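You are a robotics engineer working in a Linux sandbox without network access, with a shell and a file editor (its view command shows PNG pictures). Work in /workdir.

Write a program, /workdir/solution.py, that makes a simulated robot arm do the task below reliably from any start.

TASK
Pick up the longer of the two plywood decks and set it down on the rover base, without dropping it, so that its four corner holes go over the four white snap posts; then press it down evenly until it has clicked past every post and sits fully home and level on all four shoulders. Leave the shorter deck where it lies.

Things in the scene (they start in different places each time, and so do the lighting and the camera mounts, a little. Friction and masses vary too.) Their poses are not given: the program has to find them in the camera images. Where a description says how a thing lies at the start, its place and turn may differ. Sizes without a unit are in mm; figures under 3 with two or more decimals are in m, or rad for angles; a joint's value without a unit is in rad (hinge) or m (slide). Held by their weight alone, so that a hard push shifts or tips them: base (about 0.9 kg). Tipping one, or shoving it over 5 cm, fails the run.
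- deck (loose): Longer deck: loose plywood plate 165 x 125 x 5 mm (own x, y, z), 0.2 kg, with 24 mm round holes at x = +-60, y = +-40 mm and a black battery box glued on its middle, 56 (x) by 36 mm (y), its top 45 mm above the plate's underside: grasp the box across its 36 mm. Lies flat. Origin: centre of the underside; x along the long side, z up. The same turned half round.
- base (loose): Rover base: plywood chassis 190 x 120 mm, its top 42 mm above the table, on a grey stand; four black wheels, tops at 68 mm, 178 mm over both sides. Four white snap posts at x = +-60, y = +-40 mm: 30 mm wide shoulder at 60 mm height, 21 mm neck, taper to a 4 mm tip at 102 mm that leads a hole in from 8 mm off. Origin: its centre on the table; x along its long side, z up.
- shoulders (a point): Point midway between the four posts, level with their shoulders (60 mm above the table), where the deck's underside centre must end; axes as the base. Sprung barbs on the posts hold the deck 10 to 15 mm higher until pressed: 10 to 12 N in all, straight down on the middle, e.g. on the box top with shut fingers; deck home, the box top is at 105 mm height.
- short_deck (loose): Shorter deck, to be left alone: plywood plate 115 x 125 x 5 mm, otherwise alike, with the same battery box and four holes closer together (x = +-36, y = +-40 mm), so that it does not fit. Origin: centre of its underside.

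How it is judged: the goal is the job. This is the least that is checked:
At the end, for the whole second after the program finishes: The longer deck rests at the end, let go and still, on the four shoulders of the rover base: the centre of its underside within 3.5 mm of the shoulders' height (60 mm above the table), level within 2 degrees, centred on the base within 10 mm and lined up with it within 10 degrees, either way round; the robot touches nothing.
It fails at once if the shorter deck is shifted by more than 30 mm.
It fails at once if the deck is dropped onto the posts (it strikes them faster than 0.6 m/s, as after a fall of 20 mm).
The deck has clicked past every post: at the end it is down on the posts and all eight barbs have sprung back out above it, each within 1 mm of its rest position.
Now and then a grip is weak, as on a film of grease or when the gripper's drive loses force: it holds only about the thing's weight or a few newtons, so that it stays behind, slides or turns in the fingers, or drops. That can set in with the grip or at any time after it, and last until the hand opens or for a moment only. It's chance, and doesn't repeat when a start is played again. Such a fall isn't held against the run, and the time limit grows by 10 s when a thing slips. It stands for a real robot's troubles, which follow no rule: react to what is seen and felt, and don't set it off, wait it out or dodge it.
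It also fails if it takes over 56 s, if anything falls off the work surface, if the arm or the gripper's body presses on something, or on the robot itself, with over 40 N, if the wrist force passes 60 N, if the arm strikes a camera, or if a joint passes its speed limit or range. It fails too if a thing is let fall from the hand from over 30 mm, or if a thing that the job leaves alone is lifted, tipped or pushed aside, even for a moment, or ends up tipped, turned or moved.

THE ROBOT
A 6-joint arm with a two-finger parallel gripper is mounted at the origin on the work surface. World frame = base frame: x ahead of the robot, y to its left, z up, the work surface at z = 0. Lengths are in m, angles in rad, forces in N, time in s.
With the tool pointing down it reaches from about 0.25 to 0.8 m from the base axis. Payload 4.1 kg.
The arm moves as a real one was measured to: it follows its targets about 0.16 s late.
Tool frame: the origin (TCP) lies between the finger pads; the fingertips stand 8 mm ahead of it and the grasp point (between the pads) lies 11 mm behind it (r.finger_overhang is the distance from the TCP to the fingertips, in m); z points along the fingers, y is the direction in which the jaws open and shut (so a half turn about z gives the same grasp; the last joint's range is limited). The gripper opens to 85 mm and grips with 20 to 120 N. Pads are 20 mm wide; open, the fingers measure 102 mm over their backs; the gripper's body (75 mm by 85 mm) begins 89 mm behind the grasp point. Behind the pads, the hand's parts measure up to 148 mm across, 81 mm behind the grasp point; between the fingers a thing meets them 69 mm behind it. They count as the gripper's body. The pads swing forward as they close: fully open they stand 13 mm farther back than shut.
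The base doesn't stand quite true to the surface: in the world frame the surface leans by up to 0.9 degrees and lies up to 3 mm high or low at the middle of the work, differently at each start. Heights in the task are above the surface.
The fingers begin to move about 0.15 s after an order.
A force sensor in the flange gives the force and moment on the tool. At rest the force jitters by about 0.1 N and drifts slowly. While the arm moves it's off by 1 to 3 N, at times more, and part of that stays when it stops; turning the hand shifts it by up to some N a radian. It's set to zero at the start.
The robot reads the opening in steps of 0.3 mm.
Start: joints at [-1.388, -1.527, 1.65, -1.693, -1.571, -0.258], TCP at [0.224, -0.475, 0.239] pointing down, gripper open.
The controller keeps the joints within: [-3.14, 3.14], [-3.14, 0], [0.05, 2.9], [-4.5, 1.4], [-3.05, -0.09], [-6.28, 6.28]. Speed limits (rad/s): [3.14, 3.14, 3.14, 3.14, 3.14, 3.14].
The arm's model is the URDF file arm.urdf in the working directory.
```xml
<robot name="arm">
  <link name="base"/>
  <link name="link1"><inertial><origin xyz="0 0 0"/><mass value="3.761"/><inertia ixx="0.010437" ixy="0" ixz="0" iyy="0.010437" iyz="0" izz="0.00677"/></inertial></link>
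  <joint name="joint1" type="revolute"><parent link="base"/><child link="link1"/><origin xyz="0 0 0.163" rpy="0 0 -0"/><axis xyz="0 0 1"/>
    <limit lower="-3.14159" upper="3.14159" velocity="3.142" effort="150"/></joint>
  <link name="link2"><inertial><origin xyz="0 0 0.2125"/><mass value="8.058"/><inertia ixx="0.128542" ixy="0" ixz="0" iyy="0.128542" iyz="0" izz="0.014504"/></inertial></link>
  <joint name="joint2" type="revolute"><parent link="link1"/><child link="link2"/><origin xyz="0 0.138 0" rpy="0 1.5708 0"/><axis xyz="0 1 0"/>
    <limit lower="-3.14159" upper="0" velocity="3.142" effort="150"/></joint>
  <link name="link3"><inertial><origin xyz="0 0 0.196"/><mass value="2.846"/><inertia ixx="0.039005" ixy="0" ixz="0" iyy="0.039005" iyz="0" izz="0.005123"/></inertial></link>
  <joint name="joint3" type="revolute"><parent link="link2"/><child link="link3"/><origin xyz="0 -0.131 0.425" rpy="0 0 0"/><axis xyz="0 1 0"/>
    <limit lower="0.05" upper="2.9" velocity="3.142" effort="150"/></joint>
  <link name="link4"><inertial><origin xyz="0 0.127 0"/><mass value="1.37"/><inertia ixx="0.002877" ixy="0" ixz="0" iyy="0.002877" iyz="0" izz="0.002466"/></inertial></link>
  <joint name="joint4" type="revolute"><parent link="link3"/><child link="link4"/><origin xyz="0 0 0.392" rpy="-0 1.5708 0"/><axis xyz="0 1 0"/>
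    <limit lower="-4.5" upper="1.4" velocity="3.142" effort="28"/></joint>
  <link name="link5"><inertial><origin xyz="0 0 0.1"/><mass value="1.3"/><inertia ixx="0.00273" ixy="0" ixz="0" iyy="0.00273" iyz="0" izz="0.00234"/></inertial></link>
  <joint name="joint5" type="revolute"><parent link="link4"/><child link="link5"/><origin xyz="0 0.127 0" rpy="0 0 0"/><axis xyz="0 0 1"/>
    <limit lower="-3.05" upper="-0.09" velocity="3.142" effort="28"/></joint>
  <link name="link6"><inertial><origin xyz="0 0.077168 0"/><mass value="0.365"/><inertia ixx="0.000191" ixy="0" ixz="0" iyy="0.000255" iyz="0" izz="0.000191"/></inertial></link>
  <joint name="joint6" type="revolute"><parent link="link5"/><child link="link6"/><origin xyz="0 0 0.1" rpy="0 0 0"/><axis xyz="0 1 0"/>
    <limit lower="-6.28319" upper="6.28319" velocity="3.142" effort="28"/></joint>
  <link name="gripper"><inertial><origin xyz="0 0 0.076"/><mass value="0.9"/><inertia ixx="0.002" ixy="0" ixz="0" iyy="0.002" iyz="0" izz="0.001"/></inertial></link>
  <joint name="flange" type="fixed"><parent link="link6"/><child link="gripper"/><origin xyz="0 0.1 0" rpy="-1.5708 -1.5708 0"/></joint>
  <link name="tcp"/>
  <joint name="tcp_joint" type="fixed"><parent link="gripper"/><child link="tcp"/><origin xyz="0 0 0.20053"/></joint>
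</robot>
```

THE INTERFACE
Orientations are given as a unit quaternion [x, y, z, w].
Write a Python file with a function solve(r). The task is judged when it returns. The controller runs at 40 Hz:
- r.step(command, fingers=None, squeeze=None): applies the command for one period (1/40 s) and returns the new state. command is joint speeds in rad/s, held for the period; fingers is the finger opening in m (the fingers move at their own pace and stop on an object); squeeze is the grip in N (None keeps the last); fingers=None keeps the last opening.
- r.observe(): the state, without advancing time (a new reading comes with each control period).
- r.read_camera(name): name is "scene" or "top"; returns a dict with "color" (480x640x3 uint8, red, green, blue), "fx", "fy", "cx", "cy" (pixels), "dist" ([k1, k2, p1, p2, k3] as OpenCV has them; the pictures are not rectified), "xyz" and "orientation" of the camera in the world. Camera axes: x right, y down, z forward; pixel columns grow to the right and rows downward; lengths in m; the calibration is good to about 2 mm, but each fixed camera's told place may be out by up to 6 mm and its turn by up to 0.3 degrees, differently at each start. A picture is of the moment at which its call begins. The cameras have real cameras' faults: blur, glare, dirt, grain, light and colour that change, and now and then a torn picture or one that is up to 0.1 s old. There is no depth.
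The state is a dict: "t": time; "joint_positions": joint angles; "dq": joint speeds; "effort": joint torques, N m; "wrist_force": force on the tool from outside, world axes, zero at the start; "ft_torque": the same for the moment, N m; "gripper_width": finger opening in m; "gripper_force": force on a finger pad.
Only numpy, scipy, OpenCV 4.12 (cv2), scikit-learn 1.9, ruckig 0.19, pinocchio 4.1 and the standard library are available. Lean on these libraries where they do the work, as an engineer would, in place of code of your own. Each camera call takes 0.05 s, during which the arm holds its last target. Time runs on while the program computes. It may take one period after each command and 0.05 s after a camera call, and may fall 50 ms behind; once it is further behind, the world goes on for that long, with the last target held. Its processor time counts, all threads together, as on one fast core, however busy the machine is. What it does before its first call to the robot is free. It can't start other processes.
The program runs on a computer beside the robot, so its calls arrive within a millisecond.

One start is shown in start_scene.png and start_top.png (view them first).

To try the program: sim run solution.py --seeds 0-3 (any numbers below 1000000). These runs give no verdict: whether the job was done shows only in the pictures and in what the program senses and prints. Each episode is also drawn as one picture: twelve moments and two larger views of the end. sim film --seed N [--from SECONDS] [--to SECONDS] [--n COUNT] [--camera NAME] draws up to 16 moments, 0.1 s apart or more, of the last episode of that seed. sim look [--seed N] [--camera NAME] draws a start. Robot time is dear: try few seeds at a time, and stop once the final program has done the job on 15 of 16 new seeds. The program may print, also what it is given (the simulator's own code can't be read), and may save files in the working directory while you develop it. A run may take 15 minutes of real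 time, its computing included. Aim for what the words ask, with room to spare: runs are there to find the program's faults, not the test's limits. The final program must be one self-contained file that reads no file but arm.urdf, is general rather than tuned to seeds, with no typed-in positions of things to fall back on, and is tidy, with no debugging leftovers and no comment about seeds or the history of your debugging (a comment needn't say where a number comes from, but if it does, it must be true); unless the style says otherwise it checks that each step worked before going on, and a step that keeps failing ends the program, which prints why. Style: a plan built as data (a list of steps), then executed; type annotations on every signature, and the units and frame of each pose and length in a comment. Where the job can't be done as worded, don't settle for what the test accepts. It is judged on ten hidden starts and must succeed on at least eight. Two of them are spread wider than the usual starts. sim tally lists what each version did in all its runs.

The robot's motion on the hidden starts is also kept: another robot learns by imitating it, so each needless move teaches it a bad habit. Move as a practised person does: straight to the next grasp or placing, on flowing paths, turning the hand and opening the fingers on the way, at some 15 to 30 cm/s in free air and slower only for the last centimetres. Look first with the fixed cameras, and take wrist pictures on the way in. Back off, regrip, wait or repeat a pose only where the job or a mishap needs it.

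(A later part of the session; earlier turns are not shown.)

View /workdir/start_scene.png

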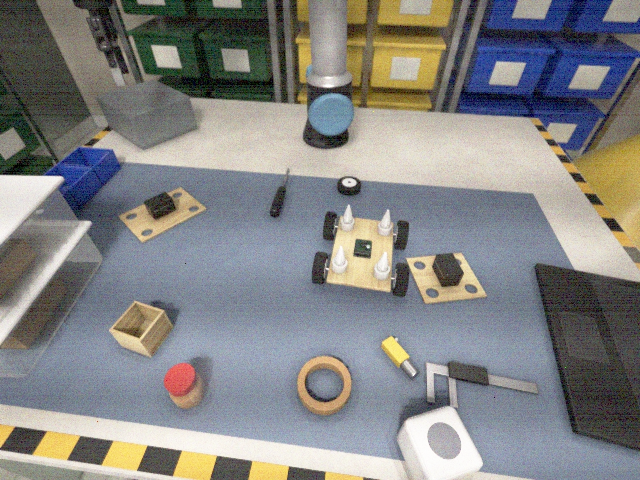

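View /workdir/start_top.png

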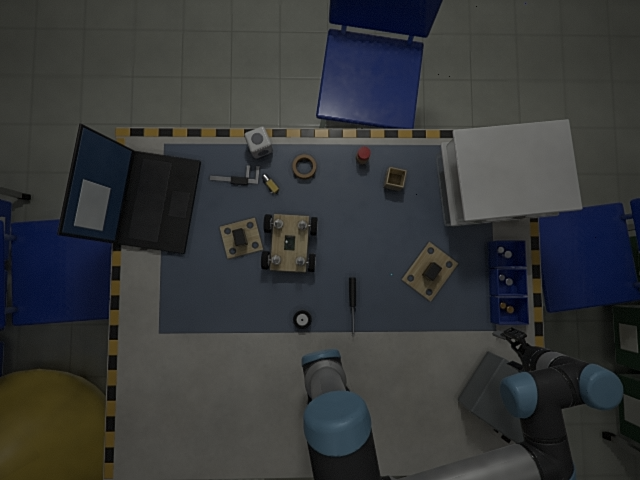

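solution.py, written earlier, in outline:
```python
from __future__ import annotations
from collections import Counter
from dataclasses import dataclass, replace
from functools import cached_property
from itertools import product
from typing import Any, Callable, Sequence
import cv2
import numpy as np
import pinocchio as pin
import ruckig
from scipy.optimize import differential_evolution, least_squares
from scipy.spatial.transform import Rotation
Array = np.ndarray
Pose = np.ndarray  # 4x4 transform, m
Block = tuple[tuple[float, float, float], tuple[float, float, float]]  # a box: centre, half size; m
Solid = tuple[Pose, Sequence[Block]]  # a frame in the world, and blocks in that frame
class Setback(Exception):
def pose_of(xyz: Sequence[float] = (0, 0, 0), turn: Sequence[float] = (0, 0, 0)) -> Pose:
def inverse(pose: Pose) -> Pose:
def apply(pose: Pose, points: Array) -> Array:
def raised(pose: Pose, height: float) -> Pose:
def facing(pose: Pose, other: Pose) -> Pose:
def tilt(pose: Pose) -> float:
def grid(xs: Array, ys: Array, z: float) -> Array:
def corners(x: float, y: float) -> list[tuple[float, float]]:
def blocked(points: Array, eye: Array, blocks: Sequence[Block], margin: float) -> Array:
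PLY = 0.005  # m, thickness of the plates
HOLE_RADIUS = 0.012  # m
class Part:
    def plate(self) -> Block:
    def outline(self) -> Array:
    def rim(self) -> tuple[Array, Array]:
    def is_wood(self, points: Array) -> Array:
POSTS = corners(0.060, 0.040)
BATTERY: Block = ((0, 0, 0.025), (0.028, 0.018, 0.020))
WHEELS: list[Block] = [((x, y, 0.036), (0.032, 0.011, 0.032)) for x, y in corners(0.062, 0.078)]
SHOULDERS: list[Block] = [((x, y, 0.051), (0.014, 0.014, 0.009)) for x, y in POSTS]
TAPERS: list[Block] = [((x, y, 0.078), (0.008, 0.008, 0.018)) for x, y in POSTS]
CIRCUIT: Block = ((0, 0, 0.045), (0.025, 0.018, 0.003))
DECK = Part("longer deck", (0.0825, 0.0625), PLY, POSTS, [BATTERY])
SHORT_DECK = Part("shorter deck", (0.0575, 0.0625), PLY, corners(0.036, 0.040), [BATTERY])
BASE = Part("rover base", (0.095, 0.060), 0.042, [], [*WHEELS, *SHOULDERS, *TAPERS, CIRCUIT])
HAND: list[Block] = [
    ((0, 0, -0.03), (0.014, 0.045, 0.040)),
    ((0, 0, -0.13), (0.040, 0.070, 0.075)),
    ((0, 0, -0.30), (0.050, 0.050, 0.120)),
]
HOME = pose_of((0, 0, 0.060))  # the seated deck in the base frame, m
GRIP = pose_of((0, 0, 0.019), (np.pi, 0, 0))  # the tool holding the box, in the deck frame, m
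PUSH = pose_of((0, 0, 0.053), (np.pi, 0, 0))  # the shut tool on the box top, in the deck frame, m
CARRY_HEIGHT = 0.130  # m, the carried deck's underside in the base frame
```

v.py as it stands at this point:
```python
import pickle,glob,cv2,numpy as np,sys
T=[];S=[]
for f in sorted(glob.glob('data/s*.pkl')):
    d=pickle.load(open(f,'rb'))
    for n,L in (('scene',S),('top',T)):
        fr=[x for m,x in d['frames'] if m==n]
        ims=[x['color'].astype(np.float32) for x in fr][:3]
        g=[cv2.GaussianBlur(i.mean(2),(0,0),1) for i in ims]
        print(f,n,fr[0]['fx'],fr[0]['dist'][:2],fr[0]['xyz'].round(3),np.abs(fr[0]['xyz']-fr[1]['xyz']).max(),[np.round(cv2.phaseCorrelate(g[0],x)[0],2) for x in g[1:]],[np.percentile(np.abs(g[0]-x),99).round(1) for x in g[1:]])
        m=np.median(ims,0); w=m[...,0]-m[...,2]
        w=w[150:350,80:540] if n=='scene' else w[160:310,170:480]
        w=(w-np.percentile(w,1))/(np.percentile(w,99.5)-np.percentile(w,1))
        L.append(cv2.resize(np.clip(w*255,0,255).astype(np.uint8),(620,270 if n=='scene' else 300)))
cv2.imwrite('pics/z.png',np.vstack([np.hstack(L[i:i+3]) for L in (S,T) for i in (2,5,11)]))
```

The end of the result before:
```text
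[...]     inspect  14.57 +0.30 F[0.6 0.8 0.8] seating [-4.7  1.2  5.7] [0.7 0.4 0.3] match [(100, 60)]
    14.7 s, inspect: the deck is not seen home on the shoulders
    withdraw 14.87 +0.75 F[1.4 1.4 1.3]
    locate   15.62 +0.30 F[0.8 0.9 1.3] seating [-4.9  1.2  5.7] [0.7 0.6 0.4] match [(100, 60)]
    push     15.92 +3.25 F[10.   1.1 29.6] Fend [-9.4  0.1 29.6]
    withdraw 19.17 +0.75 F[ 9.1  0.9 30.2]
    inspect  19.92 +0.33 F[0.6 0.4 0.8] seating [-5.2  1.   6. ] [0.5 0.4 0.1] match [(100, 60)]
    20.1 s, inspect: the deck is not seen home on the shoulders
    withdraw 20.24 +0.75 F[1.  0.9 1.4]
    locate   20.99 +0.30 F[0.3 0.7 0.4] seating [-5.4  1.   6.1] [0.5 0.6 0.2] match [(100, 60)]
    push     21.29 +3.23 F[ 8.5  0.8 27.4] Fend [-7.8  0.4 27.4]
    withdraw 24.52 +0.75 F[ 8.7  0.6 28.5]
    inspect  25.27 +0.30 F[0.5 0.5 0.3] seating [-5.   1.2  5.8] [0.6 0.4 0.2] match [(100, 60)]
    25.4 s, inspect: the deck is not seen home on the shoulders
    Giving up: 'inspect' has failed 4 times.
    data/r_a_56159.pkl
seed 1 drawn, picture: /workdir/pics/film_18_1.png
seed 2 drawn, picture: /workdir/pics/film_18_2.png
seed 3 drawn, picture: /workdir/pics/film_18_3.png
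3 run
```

View /workdir/pics/film_18_3.png

```bash
cd /workdir; cat > show.py <<'E'
import pickle,sys
from solution import *
np.set_printoptions(precision=2,suppress=True,linewidth=200)
class R0:
    def observe(s): return dict(joint_positions=np.zeros(6),wrist_force=np.zeros(3))
ARM=Arm(R0())
def trace(f,tags,every=1,t=(0,99)):
    d=pickle.load(open(f,'rb')); h=d['known'][0][1]['base'][:3,3]+[0,0,.079]
    for i,(tag,s,c) in enumerate(d['log']):
        if tag in tags and i%every==0 and t[0]<s['t']<t[1]:
            m=ARM.forward(s['joint_positions']); print(tag,'%.2f'%s['t'],(m[:3,3]-h)*1e3,'lead %.1f'%((m-c)[2,3]*1e3),s['wrist_force'],s['ft_torque'],'%.1f %.1f'%(s['gripper_width']*1e3,s['gripper_force']))
def groups(d):
    fr=d['frames']; return [(fr[i][0],fr[i][1],[x[2] for x in fr[i:i+3]],fr[i][3]) for i in range(0,len(fr),3)]
class Cam:
    def __init__(s,fs): s.fs=iter(fs)
    def read_camera(s,n): return next(s.fs)
def view(d,g):
    p,sw=d['views'][CAMERAS.index(g[1])]; return replace(photograph(Cam(g[2]),g[1]),pose=p,swell=sw)
def tile(d,g,items,centre,k=4,size=(660,600)):
    v=view(d,g); k=k if g[1]=='scene' else k*1.6
    im=cv2.resize(np.median([f['color'] for f in g[2]],0).astype(np.uint8)[...,::-1],None,fx=k,fy=k,interpolation=cv2.INTER_CUBIC)
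    P=lambda p:tuple(((p+.5)*k-.5).round().astype(int).tolist())
    for part,pose,col in items:
        for p in v.project(apply(pose,part.rim[0])): cv2.circle(im,P(p),1,col,-1)
        if part is BASE:
            for p in v.project(apply(pose,np.c_[POSTS,[.102]*4])): cv2.circle(im,P(p),3,col,-1)
    im=cv2.getRectSubPix(im,size,tuple(map(float,P(v.project(centre))))); cv2.putText(im,'%s %.1f'%(g[0],g[3]),(5,20),0,.7,(0,255,255),2); return im
E
python - <<'E'
from show import *
f='data/r_a_56159.pkl'; trace(f,['seat'],2); trace(f,['push'],3,(12,14))
d=pickle.load(open(f,'rb')); G=groups(d); K=d['known']; b=K[0][1]['base']
T=[tile(d,G[i],[(BASE,b,(255,0,0))]+([(DECK,b@HOME,(0,0,255))] if i>2 else []),b[:3,3]+[0,0,.06]) for i in (0,1,2,3,5,-1)]
cv2.imwrite('pics/z.png',np.vstack([np.hstack(T[:3]),np.hstack(T[3:])]))
E
```

View /workdir/pics/z.png

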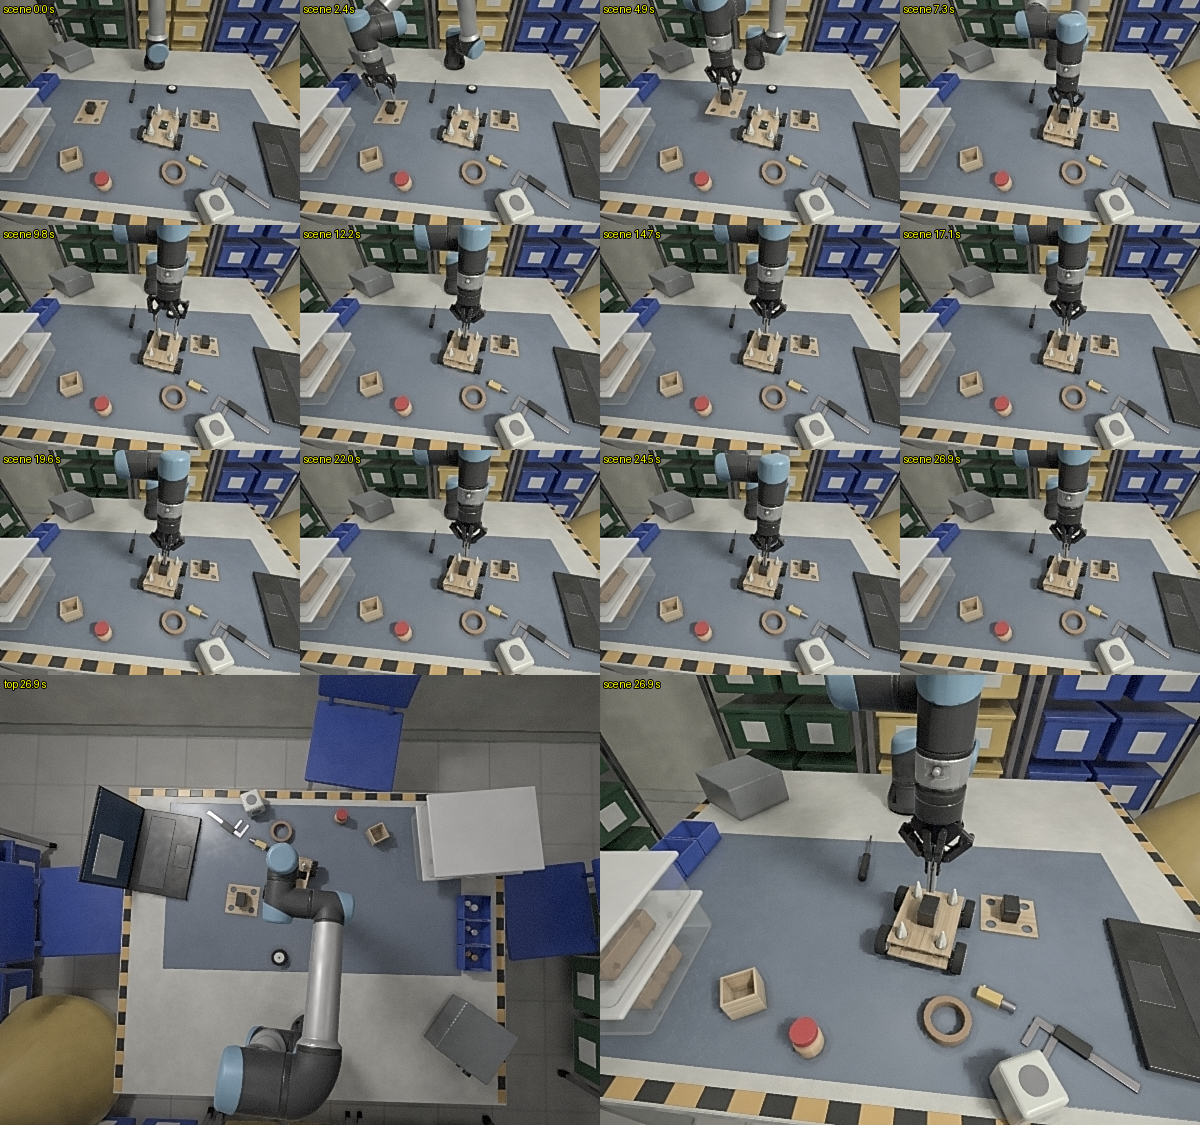

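```text
seat 5.99 [-1.6  -0.35 69.79] lead 0.9 [-1.1  -0.12 -2.53] [-0.    0.03 -0.01] 34.7 31.7
seat 6.04 [-1.58 -0.34 69.66] lead 3.4 [-1.07 -0.2  -2.08] [-0.01  0.03 -0.  ] 34.7 31.7
seat 6.09 [-1.68 -0.32 68.84] lead 6.7 [-0.95  0.02 -1.78] [-0.02 -0.   -0.01] 34.7 31.7
seat 6.14 [-2.11 -0.25 67.12] lead 9.9 [-1.06 -0.06 -1.79] [ 0.01  0.01 -0.01] 34.7 31.7
seat 6.19 [-2.88 -0.06 64.25] lead 11.5 [-0.62  0.   -1.39] [-0.01 -0.    0.  ] 34.7 31.7
seat 6.24 [-3.89  0.11 60.56] lead 11.6 [-1.82  0.1  -1.24] [-0.02  0.03  0.  ] 34.7 31.7
seat 6.29 [-4.79  0.23 56.57] lead 11.1 [-0.99 -0.01 -2.11] [-0.02  0.02  0.  ] 34.7 31.7
seat 6.34 [-5.33  0.33 52.71] lead 10.2 [-1.46  0.08 -2.97] [-0.02  0.04 -0.01] 34.7 31.7
seat 6.39 [-5.75  0.4  49.  ] lead 9.1 [-1.31  0.42 -2.72] [-0.02  0.02 -0.01] 34.7 31.7
seat 6.44 [-5.93  0.43 45.71] lead 8.3 [-1.34  0.22 -2.39] [-0.03  0.02 -0.02] 34.7 31.7
seat 6.49 [-6.01  0.43 42.73] lead 7.6 [-1.36 -0.06 -2.46] [-0.01  0.02 -0.01] 34.7 31.7
seat 6.54 [-6.09  0.43 40.01] lead 7.2 [-1.46  0.26 -2.16] [-0.03  0.01  0.  ] 34.7 31.7
seat 6.59 [-6.13  0.46 37.4 ] lead 6.8 [-0.86  0.4  -1.69] [-0.01 -0.01 -0.  ] 34.7 31.7
seat 6.64 [-6.13  0.47 35.01] lead 6.6 [-1.34  0.65 -2.1 ] [-0.02  0.02  0.  ] 34.7 31.7
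seat 6.69 [-6.13  0.46 32.69] lead 6.3 [-1.68  0.52 -2.29] [-0.03  0.01 -0.01] 34.7 31.7
seat 6.74 [-6.16  0.49 30.43] lead 6.1 [-1.34  0.12 -2.22] [-0.02  0.02 -0.  ] 34.7 31.7
seat 6.79 [-6.15  0.49 28.3 ] lead 5.9 [-1.38  0.34 -2.65] [-0.02  0.   -0.01] 34.7 31.7
seat 6.84 [-6.15  0.45 26.2 ] lead 5.7 [-1.73  0.18 -2.31] [-0.09 -0.09  0.  ] 34.7 31.8
seat 6.89 [-5.85  0.38 24.41] lead 5.7 [ 1.91 -0.65  0.43] [-0.28 -1.03  0.02] 34.7 32.1
seat 6.94 [-5.68  0.35 22.63] lead 5.7 [ 0.49 -0.48 -0.8 ] [-0.2  -0.73 -0.01] 34.7 31.9
seat 6.99 [-5.74  0.37 20.71] lead 5.4 [ 1.11 -0.82 -1.  ] [-0.18 -0.72 -0.01] 34.7 31.9
seat 7.04 [-5.74  0.34 18.89] lead 5.2 [ 0.83 -1.3  -0.77] [-0.19 -0.77 -0.02] 34.7 31.9
seat 7.09 [-5.75  0.39 17.12] lead 4.8 [ 1.27 -0.87 -0.51] [-0.2  -0.76 -0.02] 34.7 31.9
seat 7.14 [-5.71  0.34 15.55] lead 4.6 [-0.03 -0.43  2.98] [-0.17 -0.47 -0.07] 34.7 32.3
seat 7.19 [-5.55  0.36 14.31] lead 3.8 [-1.18 -0.17  6.57] [-0.08 -0.07 -0.04] 34.7 32.6
seat 7.24 [-5.48  0.38 13.13] lead 3.4 [-0.79 -0.24  8.11] [-0.05  0.04 -0.02] 34.7 32.8
seat 7.29 [-5.42  0.4  12.28] lead 3.3 [-1.92 -0.66  8.82] [-0.05  0.04 -0.03] 34.7 32.9
seat 7.34 [-5.35  0.38 11.44] lead 3.2 [ 0.33 -0.49  5.89] [-0.03 -0.32 -0.01] 34.7 32.6
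seat 7.39 [-5.48  0.41 10.45] lead 2.9 [-0.7  -0.27  2.52] [ 0.02 -0.19 -0.04] 34.7 32.2
seat 7.44 [-5.67  0.4   9.4 ] lead 2.8 [-0.35 -0.19  0.8 ] [-0.07 -0.49 -0.05] 34.7 32.1
seat 7.49 [-5.65  0.39  8.59] lead 2.9 [-0.01 -0.75  1.3 ] [-0.1  -0.43 -0.03] 34.7 32.1
seat 7.54 [-5.64  0.41  7.74] lead 2.9 [ 0.34 -0.26  1.68] [-0.11 -0.44 -0.03] 34.7 32.1
seat 7.59 [-5.65  0.39  6.87] lead 2.9 [ 0.34 -0.75  1.57] [-0.11 -0.46 -0.03] 34.7 32.1
seat 7.64 [-5.68  0.39  5.96] lead 2.7 [ 1.3  -0.62 -1.44] [-0.09 -0.64 -0.03] 34.7 31.8
seat 7.69 [-5.92  0.42  4.89] lead 2.3 [ 0.16 -0.02 -4.23] [-0.01 -0.25 -0.03] 34.7 31.6
seat 7.74 [-6.15  0.45  3.76] lead 1.9 [-0.72 -0.37 -5.27] [-0.12 -0.27 -0.03] 34.7 31.5
seat 7.79 [-6.18  0.44  2.97] lead 1.7 [-1.37  0.1  -4.05] [-0.12 -0.08 -0.  ] 34.7 31.6
seat 7.84 [-6.11  0.46  2.38] lead 1.7 [-1.87  0.16 -0.51] [-0.09  0.06 -0.03] 34.7 32.0
seat 7.89 [-5.94  0.44  1.97] lead 1.8 [-2.45  0.5   1.99] [-0.17  0.11 -0.04] 34.7 32.2
seat 7.94 [-5.82  0.39  1.55] lead 1.8 [-3.89  0.9   8.71] [-0.28  0.51 -0.04] 34.7 32.8
seat 7.99 [-5.54  0.4   1.47] lead 2.2 [-4.33  1.68 11.75] [-0.24  0.7  -0.06] 34.7 33.1
seat 8.04 [-5.36  0.36  1.32] lead 2.5 [-6.25  1.44 18.83] [-0.45  1.31 -0.07] 34.7 33.8
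seat 8.09 [-5.2   0.34  1.2 ] lead 2.6 [-7.36  0.93 22.69] [-0.49  1.62 -0.05] 34.7 34.2
seat 8.14 [-5.08  0.34  1.14] lead 2.5 [-8.94  1.12 27.49] [-0.48  2.08 -0.02] 34.7 34.7
seat 8.19 [-5.01  0.32  1.12] lead 2.5 [-9.57  0.7  29.36] [-0.48  2.33 -0.06] 34.7 34.9
push 12.02 [-4.95  0.91 58.6 ] lead 5.3 [-1.54  0.05 -0.56] [ 0.    0.04 -0.01] 0.0 0.0
push 12.09 [-4.99  0.9  55.92] lead 4.8 [-1.08 -0.01 -0.74] [-0.01  0.03 -0.  ] 0.0 0.0
push 12.17 [-4.97  0.89 53.43] lead 4.4 [-0.95 -0.06 -0.74] [0.   0.03 0.01] 0.0 0.0
push 12.24 [-4.99  0.89 51.17] lead 4.0 [-1.25 -0.18 -0.39] [ 0.01  0.04 -0.02] 0.0 0.0
push 12.32 [-5.    0.88 49.14] lead 3.6 [-1.34 -0.02 -0.7 ] [-0.01  0.04 -0.01] 0.0 0.0
push 12.39 [-4.98  0.86 47.28] lead 3.2 [-1.27  0.16  0.06] [ 0.    0.03 -0.01] 0.0 0.0
push 12.47 [-4.98  0.89 45.68] lead 2.9 [-1.58 -0.27 -0.7 ] [ 0.    0.04 -0.02] 0.0 0.0
push 12.54 [-4.98  0.9  44.2 ] lead 2.6 [-1.39  0.6  -0.61] [-0.    0.03  0.01] 0.0 0.0
push 12.62 [-5.    0.89 42.83] lead 2.3 [-0.86  0.24 -0.94] [ 0.01  0.04 -0.02] 0.0 0.0
push 12.69 [-5.    0.91 41.66] lead 2.1 [-1.68  0.11 -0.35] [-0.    0.04 -0.02] 0.0 0.0
push 12.77 [-5.01  0.87 40.59] lead 1.8 [-1.53 -0.13 -0.22] [-0.01  0.04 -0.03] 0.0 0.0
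push 12.84 [-5.    0.88 39.62] lead 1.6 [-1.69  0.5  -0.09] [-0.    0.04 -0.  ] 0.0 0.0
push 12.92 [-4.99  0.89 38.8 ] lead 1.5 [-1.    0.38 -0.64] [ 0.01  0.04 -0.01] 0.0 0.0
push 12.99 [-4.98  0.9  38.03] lead 1.3 [-1.36  0.32 -0.91] [ 0.    0.04 -0.01] 0.0 0.0
push 13.07 [-4.98  0.91 37.35] lead 1.3 [-1.49  0.59 -0.93] [ 0.01  0.04 -0.  ] 0.0 0.0
push 13.14 [-4.97  0.88 36.71] lead 1.2 [-1.51  0.3  -0.72] [-0.    0.03  0.01] 0.0 0.0
push 13.22 [-4.99  0.87 36.07] lead 1.2 [-1.34 -0.11 -0.41] [0.   0.04 0.01] 0.0 0.0
push 13.29 [-4.98  0.88 35.48] lead 1.2 [-1.62 -0.   -0.78] [ 0.01  0.05 -0.  ] 0.0 0.0
push 13.37 [-4.98  0.9  34.88] lead 1.2 [-1.24  0.24 -0.81] [-0.    0.05 -0.  ] 0.0 0.0
push 13.44 [-5.    0.88 34.26] lead 1.2 [-1.14  0.26 -0.66] [-0.    0.04  0.  ] 0.0 0.0
push 13.52 [-4.89  0.89 33.85] lead 1.4 [-3.53  0.26  6.76] [0.04 0.71 0.01] 0.0 3.6
push 13.59 [-4.71  0.9  33.76] lead 1.9 [-5.91  0.38 12.84] [0.09 1.48 0.02] 0.0 7.0
push 13.67 [-4.61  0.95 33.63] lead 2.3 [-7.98  0.72 19.81] [0.07 2.09 0.01] 0.0 10.2
push 13.74 [-4.4   0.89 33.58] lead 2.3 [-9.5   0.4  25.17] [0.11 2.46 0.  ] 0.0 12.9
push 13.82 [-4.42  0.87 33.5 ] lead 2.2 [-9.48  0.3  27.07] [0.1  2.46 0.  ] 0.0 13.8
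```

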